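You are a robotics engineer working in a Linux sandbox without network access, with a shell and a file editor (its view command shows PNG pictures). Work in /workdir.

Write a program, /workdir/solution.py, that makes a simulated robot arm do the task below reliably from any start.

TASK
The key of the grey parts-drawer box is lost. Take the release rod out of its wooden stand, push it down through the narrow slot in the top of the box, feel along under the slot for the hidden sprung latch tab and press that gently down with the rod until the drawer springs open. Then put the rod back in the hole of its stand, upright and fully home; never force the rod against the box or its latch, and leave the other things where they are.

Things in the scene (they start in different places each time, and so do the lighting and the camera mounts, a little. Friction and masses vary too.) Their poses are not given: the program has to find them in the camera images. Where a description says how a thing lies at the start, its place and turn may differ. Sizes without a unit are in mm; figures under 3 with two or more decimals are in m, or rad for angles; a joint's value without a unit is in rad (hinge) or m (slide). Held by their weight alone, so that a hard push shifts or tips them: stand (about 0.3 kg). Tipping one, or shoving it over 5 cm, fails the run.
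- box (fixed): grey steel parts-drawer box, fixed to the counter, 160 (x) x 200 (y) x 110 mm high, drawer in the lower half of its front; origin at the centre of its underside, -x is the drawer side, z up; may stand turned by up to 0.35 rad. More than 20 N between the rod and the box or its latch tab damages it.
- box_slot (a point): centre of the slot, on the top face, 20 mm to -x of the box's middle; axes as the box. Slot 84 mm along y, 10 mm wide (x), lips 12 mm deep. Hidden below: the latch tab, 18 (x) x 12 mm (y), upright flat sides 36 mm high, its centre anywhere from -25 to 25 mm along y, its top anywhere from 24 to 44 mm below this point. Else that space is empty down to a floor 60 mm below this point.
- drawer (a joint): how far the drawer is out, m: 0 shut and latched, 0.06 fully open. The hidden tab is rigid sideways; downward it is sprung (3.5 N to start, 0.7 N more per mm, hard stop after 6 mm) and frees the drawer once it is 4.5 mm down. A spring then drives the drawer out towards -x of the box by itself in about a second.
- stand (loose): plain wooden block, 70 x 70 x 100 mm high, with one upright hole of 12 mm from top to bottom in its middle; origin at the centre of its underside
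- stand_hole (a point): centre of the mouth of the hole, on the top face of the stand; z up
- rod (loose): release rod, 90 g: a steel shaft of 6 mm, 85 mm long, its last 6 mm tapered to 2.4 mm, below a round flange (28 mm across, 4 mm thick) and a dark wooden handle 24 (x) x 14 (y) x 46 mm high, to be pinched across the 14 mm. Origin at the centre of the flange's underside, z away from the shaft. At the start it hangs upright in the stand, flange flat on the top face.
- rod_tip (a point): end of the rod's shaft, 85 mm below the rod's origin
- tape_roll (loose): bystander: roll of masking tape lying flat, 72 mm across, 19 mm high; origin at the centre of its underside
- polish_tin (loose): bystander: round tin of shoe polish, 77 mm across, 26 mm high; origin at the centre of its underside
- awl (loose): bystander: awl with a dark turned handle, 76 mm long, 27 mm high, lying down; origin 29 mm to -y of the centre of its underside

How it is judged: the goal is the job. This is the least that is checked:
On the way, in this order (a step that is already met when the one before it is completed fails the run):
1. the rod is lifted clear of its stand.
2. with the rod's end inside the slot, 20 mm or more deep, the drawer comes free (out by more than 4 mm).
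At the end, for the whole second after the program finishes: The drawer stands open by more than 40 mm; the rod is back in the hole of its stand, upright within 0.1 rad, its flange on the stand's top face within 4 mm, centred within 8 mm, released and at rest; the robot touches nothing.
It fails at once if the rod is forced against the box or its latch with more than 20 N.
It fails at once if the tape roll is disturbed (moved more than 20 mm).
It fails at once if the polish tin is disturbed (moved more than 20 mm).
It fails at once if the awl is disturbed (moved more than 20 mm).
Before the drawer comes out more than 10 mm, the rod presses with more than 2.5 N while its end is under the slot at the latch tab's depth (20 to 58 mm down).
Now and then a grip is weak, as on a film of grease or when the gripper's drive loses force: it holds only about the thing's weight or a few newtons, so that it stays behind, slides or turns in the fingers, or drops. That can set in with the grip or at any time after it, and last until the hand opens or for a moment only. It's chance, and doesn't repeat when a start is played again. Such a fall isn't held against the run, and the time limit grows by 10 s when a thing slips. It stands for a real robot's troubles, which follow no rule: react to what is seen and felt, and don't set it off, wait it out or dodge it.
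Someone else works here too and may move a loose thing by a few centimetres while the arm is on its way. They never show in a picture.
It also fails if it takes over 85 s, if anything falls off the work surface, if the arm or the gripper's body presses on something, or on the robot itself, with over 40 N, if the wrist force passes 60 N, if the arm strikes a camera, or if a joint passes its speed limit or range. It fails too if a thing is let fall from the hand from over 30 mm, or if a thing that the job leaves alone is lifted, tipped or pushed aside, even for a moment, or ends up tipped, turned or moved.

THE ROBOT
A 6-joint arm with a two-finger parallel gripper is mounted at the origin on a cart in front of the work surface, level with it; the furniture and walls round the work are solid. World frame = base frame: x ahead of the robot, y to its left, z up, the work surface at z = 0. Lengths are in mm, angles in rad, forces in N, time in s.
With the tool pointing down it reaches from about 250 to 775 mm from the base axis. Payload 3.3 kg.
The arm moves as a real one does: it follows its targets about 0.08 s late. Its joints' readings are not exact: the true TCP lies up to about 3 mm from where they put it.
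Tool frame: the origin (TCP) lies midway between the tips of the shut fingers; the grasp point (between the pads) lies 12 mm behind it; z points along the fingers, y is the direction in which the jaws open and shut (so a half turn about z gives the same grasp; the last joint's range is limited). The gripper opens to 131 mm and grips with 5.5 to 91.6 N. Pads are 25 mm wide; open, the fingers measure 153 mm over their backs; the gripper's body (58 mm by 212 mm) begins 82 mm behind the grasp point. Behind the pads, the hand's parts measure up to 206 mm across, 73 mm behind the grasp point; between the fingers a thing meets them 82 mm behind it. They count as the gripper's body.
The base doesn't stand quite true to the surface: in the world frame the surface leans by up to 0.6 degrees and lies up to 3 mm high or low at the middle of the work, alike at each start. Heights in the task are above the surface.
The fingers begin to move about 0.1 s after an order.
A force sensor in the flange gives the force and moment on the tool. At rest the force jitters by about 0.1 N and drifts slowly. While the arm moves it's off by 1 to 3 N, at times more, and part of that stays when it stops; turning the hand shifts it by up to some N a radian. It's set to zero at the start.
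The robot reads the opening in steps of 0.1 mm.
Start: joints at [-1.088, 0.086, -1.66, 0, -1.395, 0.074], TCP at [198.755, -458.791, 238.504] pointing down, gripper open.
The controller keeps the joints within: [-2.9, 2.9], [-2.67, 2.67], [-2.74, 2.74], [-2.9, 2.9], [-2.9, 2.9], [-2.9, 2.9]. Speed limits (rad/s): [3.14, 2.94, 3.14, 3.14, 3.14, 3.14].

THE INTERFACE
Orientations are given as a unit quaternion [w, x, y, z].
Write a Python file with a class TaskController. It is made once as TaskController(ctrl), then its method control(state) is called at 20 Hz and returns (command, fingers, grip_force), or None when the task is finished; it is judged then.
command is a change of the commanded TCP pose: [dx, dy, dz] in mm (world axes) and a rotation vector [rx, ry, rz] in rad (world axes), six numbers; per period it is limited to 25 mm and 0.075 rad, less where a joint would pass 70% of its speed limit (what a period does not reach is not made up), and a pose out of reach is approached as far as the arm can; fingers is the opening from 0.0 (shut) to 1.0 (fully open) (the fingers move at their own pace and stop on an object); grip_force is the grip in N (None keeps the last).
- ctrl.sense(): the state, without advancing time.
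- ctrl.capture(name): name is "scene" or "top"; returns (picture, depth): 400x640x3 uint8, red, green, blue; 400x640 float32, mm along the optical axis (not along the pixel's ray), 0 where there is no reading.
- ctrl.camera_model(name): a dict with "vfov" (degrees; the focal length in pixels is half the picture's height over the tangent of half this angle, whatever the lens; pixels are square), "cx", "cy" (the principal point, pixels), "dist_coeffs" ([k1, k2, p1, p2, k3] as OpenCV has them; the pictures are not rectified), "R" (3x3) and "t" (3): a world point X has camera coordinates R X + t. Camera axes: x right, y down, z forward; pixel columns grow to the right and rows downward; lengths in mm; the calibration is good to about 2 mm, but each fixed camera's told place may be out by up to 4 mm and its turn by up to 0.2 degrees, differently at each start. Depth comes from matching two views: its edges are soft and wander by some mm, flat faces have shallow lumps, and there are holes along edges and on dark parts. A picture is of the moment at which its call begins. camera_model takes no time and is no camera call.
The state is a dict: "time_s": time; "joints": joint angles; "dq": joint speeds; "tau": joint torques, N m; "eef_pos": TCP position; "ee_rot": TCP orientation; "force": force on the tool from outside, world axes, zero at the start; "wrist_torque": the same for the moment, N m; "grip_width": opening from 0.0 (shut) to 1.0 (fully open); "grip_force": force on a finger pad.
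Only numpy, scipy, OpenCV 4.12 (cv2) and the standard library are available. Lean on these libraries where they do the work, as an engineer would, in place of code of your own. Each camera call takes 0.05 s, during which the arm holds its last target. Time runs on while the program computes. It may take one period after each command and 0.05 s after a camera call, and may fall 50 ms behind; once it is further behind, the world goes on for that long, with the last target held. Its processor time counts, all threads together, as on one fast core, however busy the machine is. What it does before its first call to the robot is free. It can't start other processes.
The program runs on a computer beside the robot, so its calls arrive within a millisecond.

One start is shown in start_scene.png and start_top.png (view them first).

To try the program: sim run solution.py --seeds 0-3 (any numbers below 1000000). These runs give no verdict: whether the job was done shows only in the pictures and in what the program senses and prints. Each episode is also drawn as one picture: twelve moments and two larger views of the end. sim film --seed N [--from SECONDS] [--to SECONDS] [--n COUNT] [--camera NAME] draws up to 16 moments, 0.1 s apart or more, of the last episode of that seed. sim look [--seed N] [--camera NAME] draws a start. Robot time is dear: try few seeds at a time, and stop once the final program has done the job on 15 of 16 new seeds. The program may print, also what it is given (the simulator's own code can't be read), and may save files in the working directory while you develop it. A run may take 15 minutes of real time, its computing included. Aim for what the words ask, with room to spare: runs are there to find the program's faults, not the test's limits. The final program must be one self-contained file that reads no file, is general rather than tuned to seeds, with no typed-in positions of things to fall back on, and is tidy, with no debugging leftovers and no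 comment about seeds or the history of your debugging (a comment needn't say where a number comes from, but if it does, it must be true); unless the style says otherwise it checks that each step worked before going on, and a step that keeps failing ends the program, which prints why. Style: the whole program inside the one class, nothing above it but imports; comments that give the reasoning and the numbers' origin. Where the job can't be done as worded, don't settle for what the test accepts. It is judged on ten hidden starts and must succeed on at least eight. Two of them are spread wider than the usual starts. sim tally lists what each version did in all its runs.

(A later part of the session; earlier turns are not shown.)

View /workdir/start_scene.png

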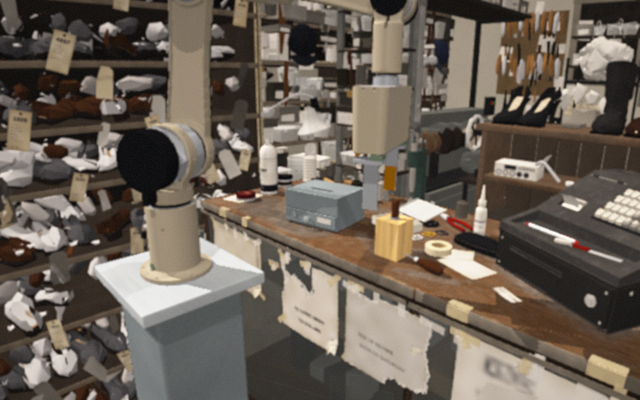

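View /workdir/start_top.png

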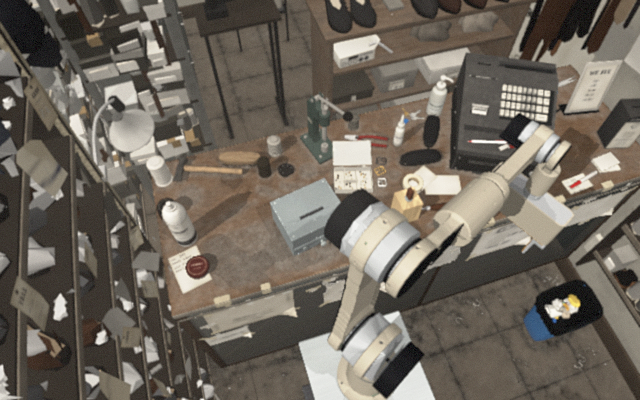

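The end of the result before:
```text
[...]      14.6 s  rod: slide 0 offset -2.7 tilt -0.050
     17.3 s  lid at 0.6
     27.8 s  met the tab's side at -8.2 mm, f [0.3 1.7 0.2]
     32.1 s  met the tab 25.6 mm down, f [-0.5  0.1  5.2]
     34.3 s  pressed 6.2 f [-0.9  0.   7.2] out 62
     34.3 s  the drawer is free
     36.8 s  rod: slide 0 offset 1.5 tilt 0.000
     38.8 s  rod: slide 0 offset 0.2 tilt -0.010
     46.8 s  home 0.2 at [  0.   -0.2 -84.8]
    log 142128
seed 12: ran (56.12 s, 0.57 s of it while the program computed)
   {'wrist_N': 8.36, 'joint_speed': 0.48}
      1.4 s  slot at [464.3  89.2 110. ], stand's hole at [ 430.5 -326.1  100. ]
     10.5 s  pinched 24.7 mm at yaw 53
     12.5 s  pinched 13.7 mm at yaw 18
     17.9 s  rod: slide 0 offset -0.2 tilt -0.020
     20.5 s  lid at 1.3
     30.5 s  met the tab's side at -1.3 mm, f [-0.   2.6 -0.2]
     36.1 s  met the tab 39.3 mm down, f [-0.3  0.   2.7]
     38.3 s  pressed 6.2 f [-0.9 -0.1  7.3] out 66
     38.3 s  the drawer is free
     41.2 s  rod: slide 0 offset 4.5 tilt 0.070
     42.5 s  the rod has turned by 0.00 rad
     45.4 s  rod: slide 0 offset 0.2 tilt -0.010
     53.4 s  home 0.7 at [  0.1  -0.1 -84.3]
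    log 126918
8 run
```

```bash
cd /workdir; python3 pr.py 121139 8 19
```

View /workdir/pl.png

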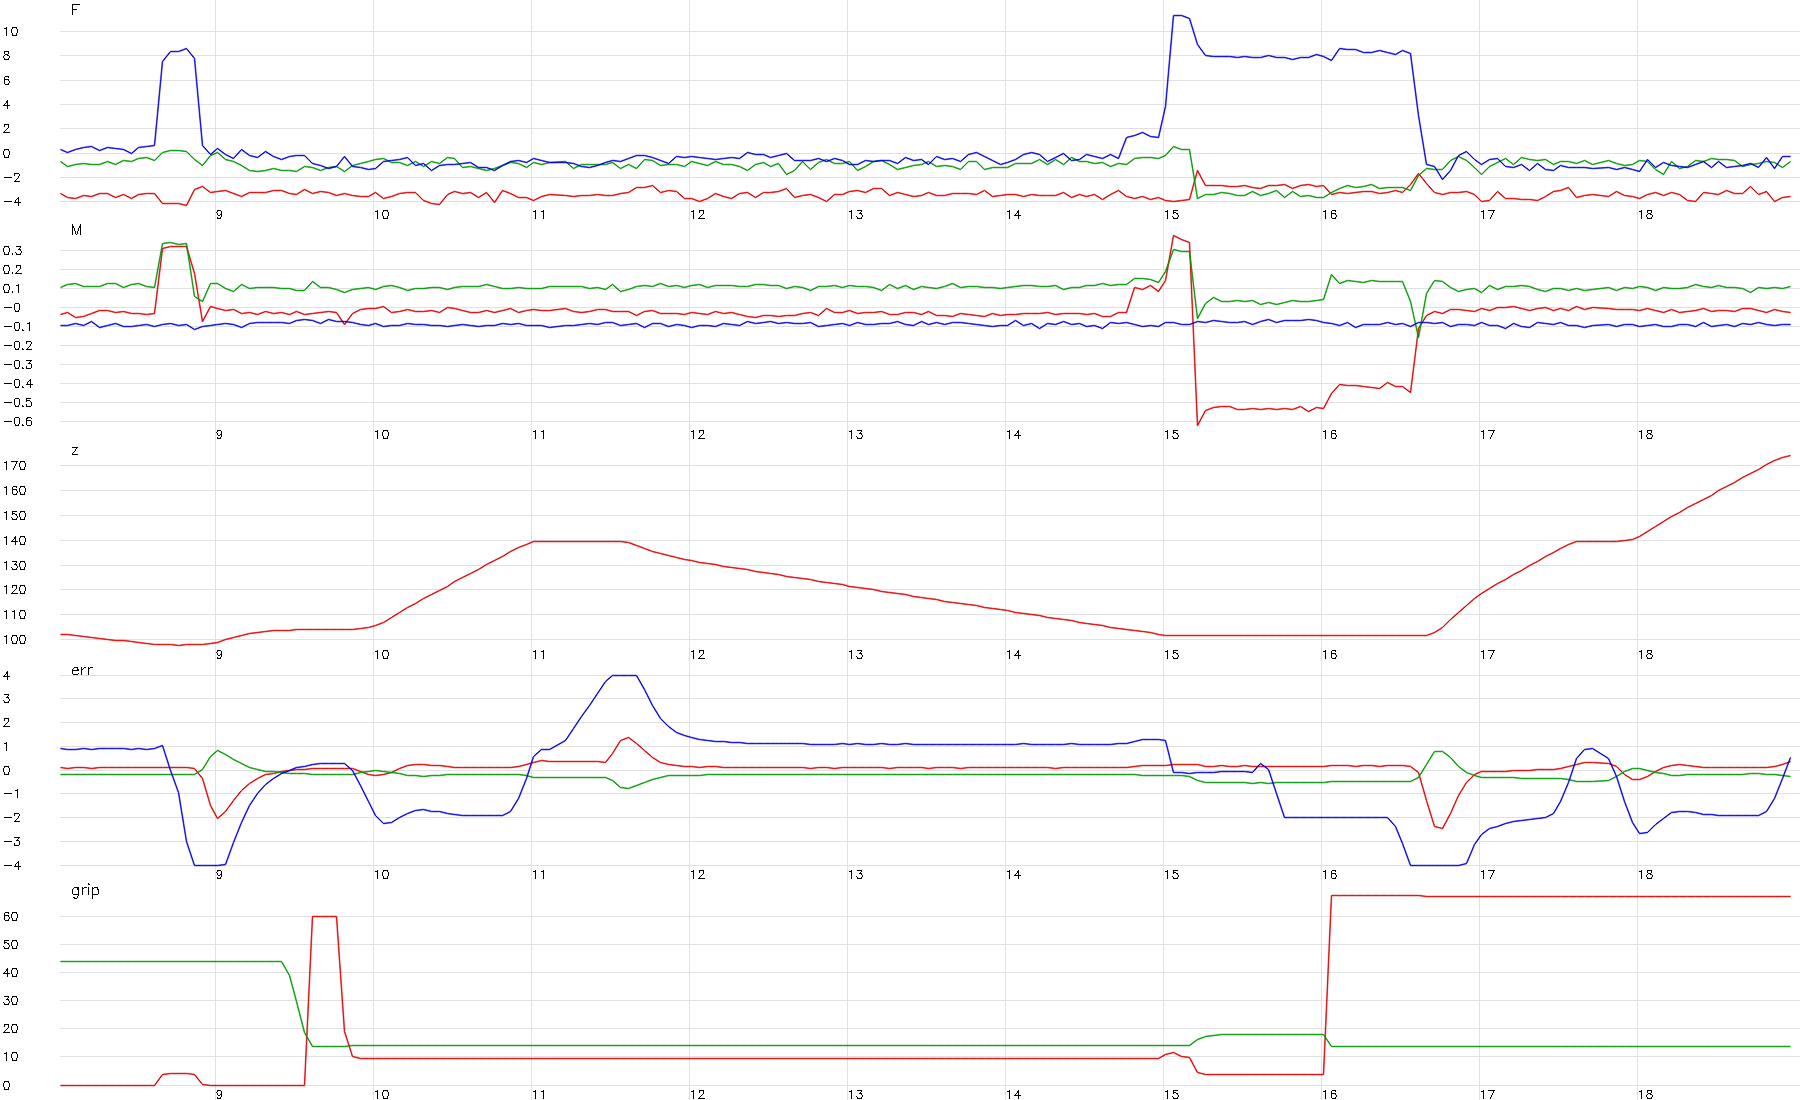

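```bash
cd /workdir; cp solution.py v1.py; python3 - <<'E'
s=open('solution.py').read()
a=s.index("    # ------------------------------------------------------------------ the job")
b=s.index("    # ------------------------------------------------------------------ motion and touch")
job='''    # ------------------------------------------------------------------ the job

    def job(self):
        yield from self.survey()
        for _ in range(6):
            try:
                if not self.in_stand:
                    yield from self.retrieve()
                # A rod picked up lying down sits crosswise in the fingers: it goes back first.
                if not self.drawer_free and (self.in_stand or abs(self.lean) < 0.3):
                    if self.in_stand:
                        yield from self.take_rod()
                    yield from self.open_drawer()
                if self.holding:
                    yield from self.put_back()
            except self.Dropped:
                self.say("the rod has left the fingers")
                self.let_go()
                yield from self.rise(max(self.pos[2], self.hole[2] + 90))
                yield from self.wait(0.4)
            view = self.look("scene")
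            self.follow_stand(view)
            self.in_stand = self.rod_is_home(view)
            if self.in_stand and self.drawer_free:
                if self.drawer_out() < 50:
                    raise self.Failed("the drawer is free but has not run out")
                self.say("done: the drawer is open and the rod is home")
                return
        raise self.Failed("the rod keeps getting away")

    def survey(self):
        """Finds the box, the stand and the handle's turn."""
        first = self.look("scene")
        yield from self.move(self.LOOK_AT, self.LOOK_YAW, 0.2)
        top, scene = self.look("top"), self.look("scene")
        # The hand is in a different place in the two scene pictures: together they lack it.
        self.before = dict(top=[top["rgb"]], scene=[first["rgb"], scene["rgb"]])
        box, stand = self.find_box(top), self.find_stand(top)
        self.box_seen = dict(top=box, scene=self.fit_box(scene, box))
        self.stand_seen = self.find_stand(scene, stand[:2])
        self.box = np.r_[self.fuse(box, self.box_seen["scene"]), box[2]]
        self.hole = np.r_[self.fuse(stand, self.stand_seen), self.STAND[2]]
        self.across = np.array([np.cos(box[2]), np.sin(box[2]), 0.0])
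        self.along = np.cross(self.UP, self.across)
        self.slot = np.r_[self.box[:2], self.BOX[2]] + self.SLOT_X * self.across
        self.turns = np.radians(np.arange(-90.0, 90.0, 2.5))
        self.turn_scores = self.handle_scores(top, stand) + self.handle_scores(scene, self.stand_seen)
        middle = self.hole + np.outer(np.linspace(15, 40, 9), self.UP)
        self.handle_colour = np.median(self.sample(scene["rgb"], self.as_seen(middle)), axis=0)
        self.say(f"slot at {self.slot.round()}, stand's hole at {self.hole.round()}")

    def follow_stand(self, view):
        """Updates the hole's place by the stand's shift in the scene camera, in which that
        camera's own error cancels. Tells whether the stand has clearly moved."""
        now = self.find_stand(view, self.stand_seen[:2])
        shift = now[:2] - self.stand_seen[:2]
        moved = np.linalg.norm(shift) > 5
        if moved:
            self.say(f"the stand has moved by {shift.round()}")
            self.turns = self.turns + self.wrap(now[2] - self.stand_seen[2], np.pi / 2)
            self.stand_seen[2] = now[2]
        else:
            # Along this camera's slanting view, changing shadows alone are worth 2 to 3 mm.
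            side = self.sideways(now)[:2]
            shift = side * (shift @ side)
        self.stand_seen[:2] += shift
        self.hole[:2] += shift
        return moved

    # ------------------------------------------------------------------ taking and holding the rod

    def take_rod(self):
        """Pinches the handle and lifts the rod out of the stand."""
        above = self.FLANGE + self.HANDLE[2] + 15
        for _ in range(5):
            self.opening = self.OPEN
            yield from self.move(self.hole + above * self.UP, self.turns[self.turn_scores.argmax()], 0.3)
            if self.follow_stand(self.look("scene")):
                continue
            # The fingertips find the stand's top, and with it the height of the flange.
            yield from self.move(self.hole + above * self.UP, settle=0)
            yield from self.tare()
            early = yield from self.creep(-self.UP, above - 8, 30, lambda f: f[2] > 5)
            if early or not (yield from self.creep(-self.UP, 17, 7, self.pressed)):
                self.say("the stand's top is not where it was seen")
            else:
                self.slot[2] += self.touched[2] - self.hole[2]
                self.hole[2] = self.touched[2]
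                if (yield from self.pinch()):
                    break
            yield from self.rise(self.hole[2] + above)
        else:
            raise self.Failed("could not pinch the handle")
        self.stand_yaw, self.in_stand = self.yaw, False
        # The grip is checked while the shaft is still in the hole.
        yield from self.draw_out(self.hole[2], (-55, -20), self.LEVEL)
        yield from self.rise(self.slot[2] + self.CARRY)

    def pinch(self):
        """Closes on the handle. One pinched askew jams, and the width tells by how much."""
        for _ in range(4):
            yield from self.move(self.hole + self.HOLD * self.UP, self.turns[self.turn_scores.argmax()])
            width = yield from self.set_fingers(0.0)
            if abs(width - self.HANDLE[1]) < 1.5:
                self.take_hold()
                return True
            self.say(f"pinched {width:.1f} mm, not the handle's narrow way")
            yield from self.set_fingers(self.OPEN)
            if width < self.HANDLE[1]:
                break
            off = self.turns - self.yaw
            expected = self.HANDLE[0] * abs(np.sin(off)) + self.HANDLE[1] * abs(np.cos(off))
            self.turn_scores = self.turn_scores - ((expected - width) / 4) ** 2
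        return False

    def take_hold(self):
        self.holding, self.held_width = True, self.width()
        self.tip, self.lean = np.array([0.0, 0.0, self.SHAFT + self.HOLD]), 0.0
        self.slide = 0.0  # how much further out than that the rod hangs
        self.unsure = False  # whether its length below the fingers has only been seen, not felt

    def let_go(self):
        """Notes the handle's turn for the next pinch, and goes back to steering the TCP."""
        turn = self.yaw + (np.pi / 2 if self.held_width > 19 else 0)
        self.turn_scores = -abs(self.wrap(self.turns - turn, np.pi))
        self.holding, self.tip, self.lean = False, np.zeros(3), 0.0

    def slipped(self):
        slide, force = self.handle_showing(self.look("scene", 1)), self.state["grip_force"]
        if slide > 8 or force < self.GRIP / 3:
            self.say(f"weak grip: the rod has slid {slide:.0f} mm, the pads press with {force:.0f} N")
            return True
        return False

    def draw_out(self, rim, stages, give):
        """Raises the rod's end to the given heights over the rim of its hole or slot, looking
        at the grip at each. If that is weak, the rod is set down there and gripped afresh."""
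        for _ in range(3):
            for height in stages:
                way = rim + height - self.target()[2]
                if way > 1:
                    yield from self.creep(self.UP, way, 40, give=give)
                    if self.slipped():
                        break
            else:
                return
            yield from self.regrip(give)
        raise self.Failed("the rod keeps sliding in the fingers")

    def regrip(self, give):
        """Lowers the rod onto what is under it in its hole or slot, lets the loosened fingers
        run down the handle to the flange, and pinches again."""
        yield from self.creep(-self.UP, 90, 9, self.pressed, give)
        self.holding = False
        yield from self.set_fingers(self.held_width + 3)
        if not (yield from self.creep(-self.UP, 50, 8, self.pressed)):
            raise self.Dropped
        yield from self.back_off(self.HOLD - self.FLANGE)
        if abs((yield from self.set_fingers(0.0)) - self.held_width) > 3:
            raise self.Dropped
        self.take_hold()
        self.say("gripped afresh")

    def check_rod(self):
        """Measures, in free air, how the rod now sits in the fingers. Returns how far its end is
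        still seen to the side of where it should be, as a vector."""
        view, side = self.look("scene"), self.sideways(self.pos)
        slide = self.handle_showing(view) if abs(self.lean) < 0.3 else 0.0
        if slide > self.slide + 6:
            self.say(f"the rod has slid {slide:.0f} mm")
            self.lengthen(slide - self.slide)
            self.unsure = True
        offset, tilt = self.shaft_line(view)
        # The shaft is two pixels wide, and their steps alone can look like 0.06 rad.
        if abs(tilt) < 0.07 and not self.unsure:
            return offset * side
        # The rod can only turn in the plane of the pads. That plane is shown to the camera,
        # three times, a third of a pixel apart.
        start, yaw, lines = self.target(), self.yaw, []
        facing = yaw + self.wrap(np.arctan2(side[1], side[0]) - yaw, np.pi)
        for aside in range(3):
            yield from self.move(start + aside * side, facing, 0.3)
            lines.append(self.shaft_line(self.look("scene", 1)))
        offset, tilt = np.mean(lines, axis=0)
        if abs(tilt) > 0.04 or self.unsure:
            self.say(f"the rod has turned {tilt:.2f} rad, its end is {offset:.0f} mm aside")
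            self.tip = self.tip + self.rot.inv().apply(offset * side)
            self.lean += tilt * np.sign(self.rot.apply([1, 0, 0]) @ side)
            offset = 0.0
        yield from self.move(start, yaw, 0.3)
        return offset * side

    def lengthen(self, by):
        self.tip = self.tip + by * np.array([np.sin(self.lean), 0.0, np.cos(self.lean)])
        self.slide += by

    def touch(self, point):
        """Touches a top face with the rod's end; returns how much higher than expected it is met."""
        yield from self.move(point + (12 if self.unsure else 6) * self.UP, settle=0.3)
        yield from self.tare()
        if not (yield from self.creep(-self.UP, 28, self.TOUCH_SPEED, self.pressed)):
            raise self.Failed("the rod's end meets no top face where one was seen")
        error = self.touched[2] - point[2]
        yield from self.rise(self.touched[2] + 3)
        if self.unsure or error > 5:  # more than the counter's lean explains: it is the rod
            self.lengthen(error)
            self.unsure, error = False, 0.0
        return error

    def enter(self, mouth, offsets, give):
        """Tries spots round a mouth until the rod's tapered end goes in; tells whether it did."""
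        offsets = list(offsets)
        for _ in range(len(offsets) + 2):
            offset = offsets.pop(0)
            yield from self.move(mouth + offset + 3 * self.UP, settle=0.4)
            if not (yield from self.creep(-self.UP, 10, self.TOUCH_SPEED, self.pressed, give)):
                return True
            self.say("the rod's end is on the rim")
            push = give @ self.felt
            if np.linalg.norm(push) > 0.55 * self.felt[2]:
                # The taper is on the edge, which pushes it towards the opening.
                offsets.insert(0, offset + 3 * push / np.linalg.norm(push))
            yield from self.rise(max(mouth[2], self.touched[2]) + 3)
            if not offsets:
                break
        return False

    # ------------------------------------------------------------------ the latch

    def open_drawer(self):
        """Finds the tab by touch and presses it until the drawer is seen to come out."""
        lips = np.outer(self.across, self.across)
        yield from self.enter_slot(lips)
        if self.slipped():
            yield from self.regrip(lips)
        for _ in range(5):
            side = yield from self.feel_for_tab(lips)
            if side == 0:
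                side = yield from self.press_tab(lips)
                if self.drawer_free:
                    break
            spot = self.actual() @ self.along
            if side:
                # The tab's middle is 9 mm (its half width and the shaft's) from a touch on its
                # side, less the half millimetre by which the arm gives.
                spot += 8.5 * side
                yield from self.creep(-side * self.along, 2.5, self.FEEL_SPEED, give=lips)
            yield from self.draw_out(self.slot[2], (-35, -self.CROSS_DEPTH), lips)
            way = spot - self.target() @ self.along
            yield from self.creep(np.sign(way) * self.along, abs(way), 15, self.blocked(np.sign(way)), lips)
        else:
            raise self.Failed("the latch does not let go")
        yield from self.draw_out(self.slot[2], (-self.CROSS_DEPTH,), lips)
        yield from self.creep(self.UP, self.CROSS_DEPTH, 40, give=lips)
        yield from self.rise(self.slot[2] + self.CARRY)

    def enter_slot(self, lips):
        # Going in near one end of the tab's range leaves one way to feel along. With the jaws
        # along the slot, the tab's side pushes the rod against a pad instead of turning it.
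        start = 20 * self.along
        for _ in range(2):
            yield from self.move(self.slot + start + self.CARRY * self.UP, self.box[2], 0.4)
            yield from self.check_rod()
            # The lid, touched beside the slot, is what depths in the slot are measured from.
            self.slot[2] += yield from self.touch(self.slot + start + 16 * self.across)
            # The taper finds the slot from 3.8 mm to either side, so steps of 5.5 leave no gap.
            if (yield from self.enter(self.slot + start, np.outer((0, -5.5, 5.5, -11, 11), self.across), lips)):
                self.slot += lips @ (self.target() - self.slot)
                return
            yield from self.rise(self.slot[2] + self.CARRY)
        raise self.Failed("could not find the slot")

    def blocked(self, side):
        """A test for the tab's side, met going along the slot; rubbing on a lip doesn't count."""
        return lambda f: -side * f @ self.along > 0.6 + 0.7 * abs(f @ self.across)

    def glanced(self, f):
        """Whether the taper is on the tab's edge: on its top the force is nearly vertical."""
        return abs(f @ self.along) > 0.7 + 0.45 * max(f[2], 0) + 0.7 * abs(f @ self.across)

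    def feel_for_tab(self, lips):
        """Goes down, then along. Returns 0 on top of the tab, +1 or -1 for the side of the rod
        that it is on, or None if it was not met."""
        way = self.target()[2] - self.slot[2] + self.SWEEP_DEPTH
        if way < 0:
            yield from self.creep(self.UP, -way, self.FEEL_SPEED, give=lips)
        elif (yield from self.creep(-self.UP, way, self.FEEL_SPEED,
                                    lambda f: self.pressed(f) or self.glanced(f), lips)):
            self.say(f"met the tab {self.slot[2] - self.touched[2]:.0f} mm down")
            return -np.sign(self.felt @ self.along) if self.glanced(self.felt) else 0
        # The rod meets the tab within 16 mm of the middle, and the slot's ends at 39 mm.
        for side in (-1, 1):
            way = 28 + side * (self.slot - self.target()) @ self.along
            if (yield from self.creep(side * self.along, way, 14, self.blocked(side), lips)):
                self.say(f"met the tab's side {(self.touched - self.slot) @ self.along:.0f} mm along")
                return side
        self.say("met no tab")
        return None

    def press_tab(self, lips):
        """Presses until the drawer comes out. If the rod slips off, returns the tab's side."""
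        # The tab lets go at 4.5 mm and 6.7 N, plus friction, and stops at 6 mm; the arm gives
        # about 1.3 mm. The further steps allow for the rod riding up to the flange.
        for way in (6.2, 1.0, 1.0, 1.0):
            stopped = yield from self.creep(-self.UP, way, 4, lambda f: f[2] > 11 or self.glanced(f), lips)
            yield from self.wait(0.4)
            self.drawer_free = self.drawer_out() > 20
            if self.drawer_free:
                self.say(f"the drawer is free, at {self.felt[2]:.1f} N")
            if stopped or self.drawer_free:
                break
        return -np.sign(self.felt @ self.along) if self.glanced(self.felt) else 0

    # ------------------------------------------------------------------ putting the rod back

    def put_back(self):
        """Sinks the rod into the stand until its flange rests there, and lets go."""
        # Near the turn it was taken at, so that an offset in the pads cancels, but never with the
        # pads edge-on to the scene camera. A slanting hand keeps the turn that retrieve() gave it.
        yaw = np.clip(self.stand_yaw, -1.4, 0.1) if abs(self.lean) < 0.3 else self.yaw
        # The taper finds the hole from 4.8 mm away, so a ring at 6.5 covers errors up to 10.
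        ring = [6.5 * np.array([np.cos(a), np.sin(a), 0]) for a in np.arange(6) * np.pi / 3]
        for others in ([], ring, ring):
            for _ in range(3):
                yield from self.move(np.r_[self.hole[:2], self.slot[2] + self.CARRY], yaw, 0.3)
                if not self.follow_stand(self.look("scene")):
                    break
            mouth = self.hole - (yield from self.check_rod())
            if self.unsure:
                yield from self.touch(mouth + 17 * self.sideways(mouth))
            else:
                yield from self.move(mouth + 5 * self.UP, settle=0.3)
                yield from self.tare()
            if (yield from self.enter(mouth, [np.zeros(3)] + others, self.LEVEL)):
                break
            yield from self.rise(self.slot[2] + self.CARRY)
        else:
            raise self.Failed("could not find the stand's hole")
        yield from self.sink()
        self.holding = False
        yield from self.set_fingers(self.OPEN)
        self.let_go()
        yield from self.rise(self.hole[2] + 90)

    def sink(self):
        """Lowers the rod, yielding sideways so as not to tip the stand, until the flange lands."""
        home = self.hole[2] - self.SHAFT
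        for _ in range(3):
            for height, speed in ((home + 40, 35), (home + 4, 25), (home - 6, self.TOUCH_SPEED)):
                way = self.target()[2] - height
                if way > 0 and (yield from self.creep(-self.UP, way, speed, lambda f: f[2] > 3, self.LEVEL)):
                    break
            short = self.actual()[2] - home
            # A rod that has slid on the way down is home that much sooner.
            if short < 4 or short + self.slide - self.handle_showing(self.look("scene")) < 7:
                return
            self.say(f"the rod sticks {short:.0f} mm short of home")
            yield from self.back_off(4)
        raise self.Failed("the rod sticks in the stand")

    # ------------------------------------------------------------------ a dropped rod

    def retrieve(self):
        """Picks the rod up from where it fell: leaning in the slot, or lying on the lid or counter."""
        self.opening = self.OPEN
        yield from self.rise(max(self.pos[2], 230))
        yield from self.move(self.LOOK_AT, self.LOOK_YAW, 0.2)
        top = self.look("top")
        flange, heading, slant, floor = self.find_rod(top, self.look("scene"))
        self.say(f"the rod is at {flange.round()}, {slant:.1f} rad from upright")
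        axis = self.direction(heading, slant)
        # The jaws close level. The hand comes along the rod as far as there is room for it.
        if floor is None:
            tilt, goal = slant, flange - (self.HOLD + 3) * axis
        else:
            tilt, goal = self.room_to_pick(top, flange, heading, axis, floor)
        # Of the two turns that give this grasp, the one well within the last joint's range.
        flip = abs(self.wrap(heading + np.pi)) < 2.0
        yaw, self.lean = (self.wrap(heading + np.pi), tilt) if flip else (self.wrap(heading), -tilt)
        yield from self.move(np.r_[goal[:2], 240], yaw, 0)
        if floor is None:
            yield from self.move(goal - 55 * axis, settle=0.3)
            yield from self.tare()
            yield from self.creep(axis, 55, 20, lambda f: np.linalg.norm(f) > 3)
        else:
            # The fingertips find the surface, then pinch just above it.
            yield from self.move(goal + 25 * self.UP, settle=0.3)
            yield from self.tare()
            yield from self.creep(-self.UP, 35, 10, lambda f: f[2] > 3)
            flange[2] += self.touched[2] - goal[2]
            yield from self.back_off(1.5)
        if (yield from self.set_fingers(0.0)) < self.HANDLE[1] - 2:
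            raise self.Dropped
        self.take_hold()
        self.tip = self.rot.inv().apply(flange + self.SHAFT * axis - self.state["eef_pos"]) * [1, 0, 1]
        self.unsure = True
        if floor is None:
            yield from self.creep(-axis, 80, 30, give=np.eye(3) - np.outer(axis, axis))
        yield from self.rise(self.slot[2] + self.CARRY)
        self.lean = (tilt - slant) if flip else (slant - tilt)
        if abs(self.lean) >= 0.3:
            # The slanting hand keeps to the robot's side of the stand, its pads facing the camera.
            side = self.sideways(self.hole)
            yaw = np.arctan2(side[1], side[0]) + (0 if flip else np.pi)
        yield from self.move(self.target(), yaw, 0)

    def room_to_pick(self, view, flange, heading, axis, floor):
        """A tilt of the hand at which it meets nothing on its way down, and the TCP's place."""
        handle = flange - (self.FLANGE + self.HANDLE[2] / 2) * axis
        points = view["xyz"][self.in_reach(view, -20, 350, 1000)]
        distance = np.linalg.norm(points[:, :2] - handle[:2], axis=1)
        points = points + (floor - np.median(points[distance < 50, 2])) * self.UP  # depth's bias
        points = points[(distance > 28) & (distance < 420) & (points[:, 2] > floor + 17)]
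        points = np.vstack([points - drop * self.UP for drop in range(0, 200, 25)])  # solid below
        for tilt in np.radians([50, 40, 60, 30, 20]):
            # The pads' low corner, 12.5 mm from the TCP, comes down beside the handle's middle.
            goal = np.r_[handle[:2], floor] + 12.5 * self.direction(heading, tilt + np.pi / 2)
            x, y, z = abs(Rotation.from_euler("yxz", [tilt, np.pi, heading]).inv().apply(points - goal)).T
            behind = (points - goal) @ self.direction(heading, tilt) < 0
            fingers = (x < 15) & (y < self.OPEN / 2 + 13) & (z < 85)
            body = (x < 29 + 6) & (y < 106 + 6) & (z > 85 - 6) & (z < 400)
            if (behind & (fingers | body) & (points[:, 2] > floor)).sum() < 12:  # stray depth pixels
                return tilt, goal
        raise self.Failed("the rod has fallen where the hand has no room to pick it up")

'''
s=s[:a]+job+s[b:]
def R(a,b):
    global s
    assert s.count(a)==1,(a,s.count(a))
    s=s.replace(a,b)
def cut(a,b,new):
    global s
    i=s.index(a); j=s.index(b,i) if b else len(s)
    s=s[:i]+new+s[j:]
R("    UP = np.array([0.0, 0.0, 1.0])\n","\n    UP = np.array([0.0, 0.0, 1.0])\n    LEVEL = np.diag([1.0, 1.0, 0.0])\n")
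R("        self.yaw = 0.0\n","        self.yaw, self.pitch = self.rot.as_euler(\"xyz\")[2], 0.0\n")
R("        self.opening, self.grip = self.FULL_OPENING, self.GRIP\n        self.holding = False\n","        self.opening = self.FULL_OPENING\n        self.holding, self.in_stand, self.drawer_free = False, True, False\n        self.held_width = self.HANDLE[1]\n")
R("self.FULL_OPENING, self.grip\n","self.FULL_OPENING, self.GRIP\n")
R("turn of the held rod about the jaws' axis","angle from the fingers to the held rod, about the jaws' axis")
cut("    def rod_axis","    def target",'''    @staticmethod
    def wrap(angle, period=2 * np.pi):
        return (angle + period / 2) % period - period / 2

    @staticmethod
    def direction(heading, slant):
        """The unit vector that is slant away from straight down, towards heading."""
        return np.array([np.cos(heading) * np.sin(slant), np.sin(heading) * np.sin(slant), -np.cos(slant)])

''')
cut("    def move(","        # Joint friction leaves",'''    def move(self, goal, yaw=None, settle=0.6):
        """A smooth move of the steered point through free space. Given a yaw, the hand turns to
        it, and tilts so that the rod is upright."""
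        start, angles = self.target(), np.array([self.pitch, self.yaw])
        way = np.asarray(goal) - start
        turn = np.zeros(2) if yaw is None else np.array([self.lean, yaw]) - angles
        length = np.linalg.norm(way)
        # At most 450 mm/s, 1500 mm/s^2 and 1.3 rad/s: within the limits of a command.
        seconds = max(1.5 * length / 450, np.sqrt(6 * length / 1500), 1.5 * np.linalg.norm(turn) / 1.3)
        count = int(seconds / self.PERIOD) + 1
        for u in np.arange(1, count + 1) / count:
            u = u * u * (3 - 2 * u)
            self.pitch, self.yaw = angles + u * turn
            rot = Rotation.from_euler("yxz", [-self.pitch, np.pi, self.yaw])
            yield from self.step(start + u * way - rot.apply(self.tip), rot)
''')
R("    def set_fingers(",'''    def back_off(self, way):
        """Rises a little from a touch. Joint friction would swallow so short a move, so it goes
        on until the joints have made it; the arm coasts the last 0.7 mm."""
        goal = self.actual()[2] + way - 0.7
        yield from self.creep(self.UP, way + 6, 8, lambda _: self.touched[2] > goal)

    def set_fingers(''')
R("        yield from self.wait(0.5)\n        return self.width()","        yield from self.wait(0.45)\n        return self.width()")
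R("""                # Pressing down bends the arm, which gives up to 0.3 of that force sideways.
                if push > 0.3 + 0.35 * max(f[2] - 1, 0):""","""                # Pressing down bends the arm, which gives up to 0.3 of that force sideways, and
                # a slanting hand mixes the force reading's noise in.
                if push > 0.3 + 0.35 * max(f[2] - 1, 0) + 0.6 * abs(np.sin(self.pitch)):""")
R("""    def in_reach(view, low, high):
        x, y, z = np.moveaxis(view["xyz"], 2, 0)
        return (x > 250) & (x * x + y * y < 800 ** 2)""","""    def in_reach(view, low, high, reach=800):
        \"\"\"The pixels that show something in front of the robot between two heights.\"\"\"
        x, y, z = np.moveaxis(view["xyz"], 2, 0)
        return (x > 250) & (x * x + y * y < reach ** 2)""")
R("""            rays = view["rays"][patch & (abs(height - np.median(height[patch])) < 9)]
            flat = view["eye"] + rays * (self.BOX[2] - view["eye"][2]) / rays[:, 2:]
""","""            flat = self.at_height(view, patch & (abs(height - np.median(height[patch])) < 9), self.BOX[2])
""")
R("    def find_box(",'''    @staticmethod
    def at_height(view, pixels, height):
        """Where the pixels' rays meet a level plane."""
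        rays = view["rays"][pixels]
        return view["eye"] + rays * (height - view["eye"][2]) / rays[..., 2:]

    def find_box(''')
cut("    def as_seen","    def drawer_out",'''    def as_seen(self, points):
        """The scene camera's pixels for points in the arm's coordinates. The stand, known in
        both, ties the two together."""
        return self.project(self.cameras["scene"], points + np.r_[self.stand_seen[:2], self.STAND[2]] - self.hole)

    def like_handle(self, rgb):
        """Which colours are about as red as the handle, and not much brighter."""
        red, green = self.handle_colour[:2]
        return ((rgb[..., 0] - rgb[..., 1]) * red > 0.6 * (red - green) * rgb[..., 0]) & (rgb[..., 0] < 1.6 * red)

    def handle_rows(self, view, start, heights, half_width):
        """For each height above a point, whether the scene camera sees handle right across."""
        across = np.linspace(-half_width, half_width, 5)[:, None] * self.sideways(start)
        points = start + heights[:, None, None] * self.UP + across
        return self.like_handle(self.sample(view["rgb"], self.as_seen(points))).all(axis=1)

    def handle_showing(self, view):
        """How far the rod has slid, by the length of handle that shows below the fingertips.
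        The grey flange and shaft end that run of colour, whatever is behind them."""
        down = np.arange(6.0, 48.0)  # the near finger hides what is above
        fingertips = self.actual() + (self.SHAFT + self.HOLD + self.slide) * self.UP
        run = np.cumsum(self.handle_rows(view, fingertips, -down, 4) - 0.5)
        return down[run.argmax()] - 2 if run.max() > 1 else 0.0

    def rod_is_home(self, view):
        """Whether the handle stands on the stand, down to the flange. The rod has 3 mm of play."""
        return any(self.handle_rows(view, self.hole + aside * self.sideways(self.hole), np.arange(11.0, 42.0), 3).mean() > 0.85
                   for aside in (-3, 0, 3))

    def change(self, name, view):
        """How much each pixel differs from the pictures of the survey, capped against glare."""
        return np.minimum(np.min([np.linalg.norm(view["rgb"] - old, axis=2) for old in self.before[name]], axis=0), 60)

    def shaft_line(self, view):
        """The held shaft as a thin line that the survey's pictures lack: the sideways offset of
        its end from where it should be, and its tilt, as the scene camera sees them."""
        ridge = cv2.filter2D(self.change("scene", view), -1, np.array([[-0.5, 0, 0, 1, 0, 0, -0.5]]))
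        ridge = cv2.resize(cv2.GaussianBlur(ridge, (0, 0), 0.7), None, fx=2, fy=2, interpolation=cv2.INTER_CUBIC)
        end, heights = self.actual(), np.linspace(8, self.SHAFT - 10, 24)
        axis = self.as_seen(end + heights[:, None] * self.UP)
        pixel = self.as_seen(end + self.sideways(end)) - self.as_seen(end)
        tops, tilts = (a.ravel() for a in np.meshgrid(np.arange(-14, 14.1, 0.5), np.arange(-0.35, 0.351, 0.01)))
        aside = tops[:, None] + tilts[:, None] * (self.SHAFT - heights)
        best = self.sample(ridge, 2 * (axis + aside[..., None] * pixel) + 0.5).mean(axis=1).argmax()
        return tops[best] + tilts[best] * self.SHAFT, tilts[best]

    def find_rod(self, top, scene):
        """The fallen rod, as a new handle-coloured patch with a new thin line leading from it.
        Returns its flange's place, its heading and slant, and the height of what it lies on
        (None if it leans in the slot)."""
        layers = []
        for name, view in (("top", top), ("scene", scene)):
            change = self.change(name, view) / 60
            handle = cv2.GaussianBlur(np.minimum(3 * change, 1) * self.like_handle(view["rgb"]), (0, 0), 1.0)
            line = cv2.morphologyEx(change, cv2.MORPH_TOPHAT, np.ones((5, 5)))
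            # The box, known in both cameras, takes up their disagreement.
            layers.append((view, handle, cv2.GaussianBlur(line, (0, 0), 0.8), np.r_[(self.box_seen[name] - self.box)[:2], 0]))
        along_rod = np.r_[np.linspace(-47, -7, 9), np.linspace(10, 80, 15)][:, None]

        def score(flange, heading, slant, floor):
            points, total = flange + along_rod * self.direction(heading, slant), 0.0
            for weight, (view, handle, line, shift) in zip((1.0, 0.5), layers):
                uv = self.project(view, points + shift)
                total += weight * (self.sample(handle, uv[:9]).mean() + self.sample(line, uv[9:]).mean())
            return total

        def in_slot(u):  # its end, u[0] along the slot, on the floor or the tab u[2] deep
            heading, slant = self.box[2] + np.copysign(np.pi / 2, u[1]), min(abs(u[1]) / 50, 1.1)
            end = self.slot + u[0] * self.along - np.clip(u[2], 24, 60) * self.UP
            return end - self.SHAFT * self.direction(heading, slant), heading, slant, None

        def lying(u, floor):  # on the flange's rim and the handle's end, which lifts the shaft
            heading, slant = u[2] / 50, np.pi / 2 + 0.14
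            return np.r_[u[:2], floor + 10] + 27 * self.direction(heading, slant), heading, slant, floor

        families = [(in_slot, np.mgrid[-36:37:6, -45:46:5, 30:61:15].reshape(3, -1).T)]
        patches = layers[0][1] * self.in_reach(dict(xyz=self.at_height(top, ..., 0.0)), -1, 1)
        pixel = np.unravel_index(cv2.GaussianBlur(patches, (0, 0), 2).argmax(), patches.shape)
        for floor in (0.0, self.BOX[2]):
            handle = self.at_height(top, pixel, floor + 10)
            on_lid = (abs(self.local(handle, self.box)[:2]) < np.divide(self.BOX[:2], 2)).all()
            if on_lid == (floor > 0):
                starts = [(*handle[:2], 50 * heading) for heading in np.arange(0, 2 * np.pi, 0.05)]
                families.append((lambda u, floor=floor: lying(u, floor), np.array(starts)))
        fits = []
        for pose, starts in families:  # angles are scaled by 50 mm, so that all steps are alike
            start = max(starts, key=lambda u: score(*pose(u)))
            fit = optimize.minimize(lambda u: -score(*pose(u)), start, method="Nelder-Mead",
                                    options=dict(initial_simplex=start + 3 * np.eye(4, 3), xatol=0.1, fatol=0.001))
            fits.append((-fit.fun, pose(fit.x)))
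        print([(round(a,2),b) for a,b in fits])
        merit, pose = max(fits, key=lambda fit: fit[0])
        if merit < 0.6:
            raise self.Failed("the fallen rod is not to be seen")
        return pose

''')
open('solution.py','w').write(s)
E
cat > inj.py <<'E'
import os
MODE={}
def phase(s):
    g=s.steps;n=[]
    while g is not None and hasattr(g,'gi_code'): n.append(g.gi_code.co_name); g=g.gi_yieldfrom
    return n
def inject(s,st,r):
    n=phase(s); y=st['eef_pos']
    if not hasattr(s,'_n'):
        s._n=0; k=int(abs(s.cameras['top']['t'][0])*1000); s._mode=MODES[k]
    kind,ticks=s._mode
    go={'transit':lambda:'enter_slot' in n and y[1]>s.hole[1]*.6+s.slot[1]*.4,
        'overbox':lambda:'check_rod' in n or 'touch' in n,
        'slotup':lambda:'open_drawer' in n and 'draw_out' in n and s.actual()[2]>s.slot[2]-22,
        'slotin':lambda:'feel_for_tab' in n,
        'sweep':lambda:'feel_for_tab' in n and s.actual()[2]<s.slot[2]-50,
        'out':lambda:s.drawer_free and s.holding and s.actual()[2]>s.slot[2]-8,
        'back':lambda:'put_back' in n and y[1]<s.hole[1]*.6+s.slot[1]*.4,
        'lift':lambda:'take_rod' in n and 'draw_out' in n and y[2]>110,
        'lift2':lambda:'take_rod' in n and s.holding and y[2]>200,
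        'sink':lambda:'sink' in n and y[2]<150,
        'none':lambda:False}[kind]
    if (s._n or (hasattr(s,'slot') and go())) and s._n<abs(ticks):
        if not s._n: print('INJECT',s._mode,st['time_s'])
        s._n+=1; return r[0],(17 if ticks>0 else 14.3)/131,r[2]
    return r
E
(cat inj.py; echo "MODES={159263:('transit',8),156512:('overbox',8),157951:('out',8)}") > i1.py; sh go.sh 0-2 i1.py
```

```text
seed 0: ran (19.57 s, 1.72 s of it while the program computed)
   {'wrist_N': 8.6, 'joint_speed': 0.48}
      1.5 s  slot at [560. 176. 110.], stand's hole at [497. -85. 100.]
    INJECT ('transit', 8) 13.25
     13.8 s  the rod has left the fingers
    [(np.float64(0.09), (array([527.7285586 ,  84.23544684, 108.21453761]), np.float64(1.2354143397373443), np.float64(0.7869629635583371), None)), (np.float64(1.63), (array([543.08075917, 315.23179281,  13.7676641 ]), np.float64(4.054390448597046), 1.7107963267948967, 0.0))]
     17.3 s  the rod is at [543. 315.  14.], 1.7 rad from upright
     17.3 s  stopped: the rod has fallen where the hand has no room to pick it up
    log 159263
seed 1: ran (57.24 s, 1.19 s of it while the program computed)
   {'wrist_N': 9.16, 'joint_speed': 0.38}
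      1.8 s  slot at [440. 176. 110.], stand's hole at [ 404. -200.  100.]
    INJECT ('overbox', 8) 14.275
     17.7 s  the rod's end is on the rim
     19.5 s  the rod's end is on the rim
     21.1 s  the rod's end is on the rim
     23.0 s  the rod's end is on the rim
     32.9 s  met the tab's side -5 mm along
     38.0 s  met the tab 36 mm down
     40.1 s  the drawer is free, at 7.2 N
     45.6 s  the rod has turned -0.11 rad, its end is -14 mm aside
     55.7 s  done: the drawer is open and the rod is home
    log 156512
seed 2: ran (64.22 s, 1.07 s of it while the program computed)
   {'wrist_N': 10.57, 'joint_speed': 0.61}
      1.6 s  slot at [467. 182. 110.], stand's hole at [ 395. -150.  100.]
     26.4 s  met the tab's side 8 mm along
     31.0 s  met the tab 30 mm down
     33.1 s  the drawer is free, at 6.8 N
    INJECT ('out', 8) 34.4167
     36.9 s  the rod has slid 32 mm
     39.0 s  the rod has turned -0.01 rad, its end is -6 mm aside
     45.1 s  the rod's end is on the rim
     49.0 s  the rod's end is on the rim
     50.9 s  the rod's end is on the rim
     52.8 s  the rod's end is on the rim
     54.7 s  the rod's end is on the rim
     62.6 s  done: the drawer is open and the rod is home
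    log 157951
3 run
```

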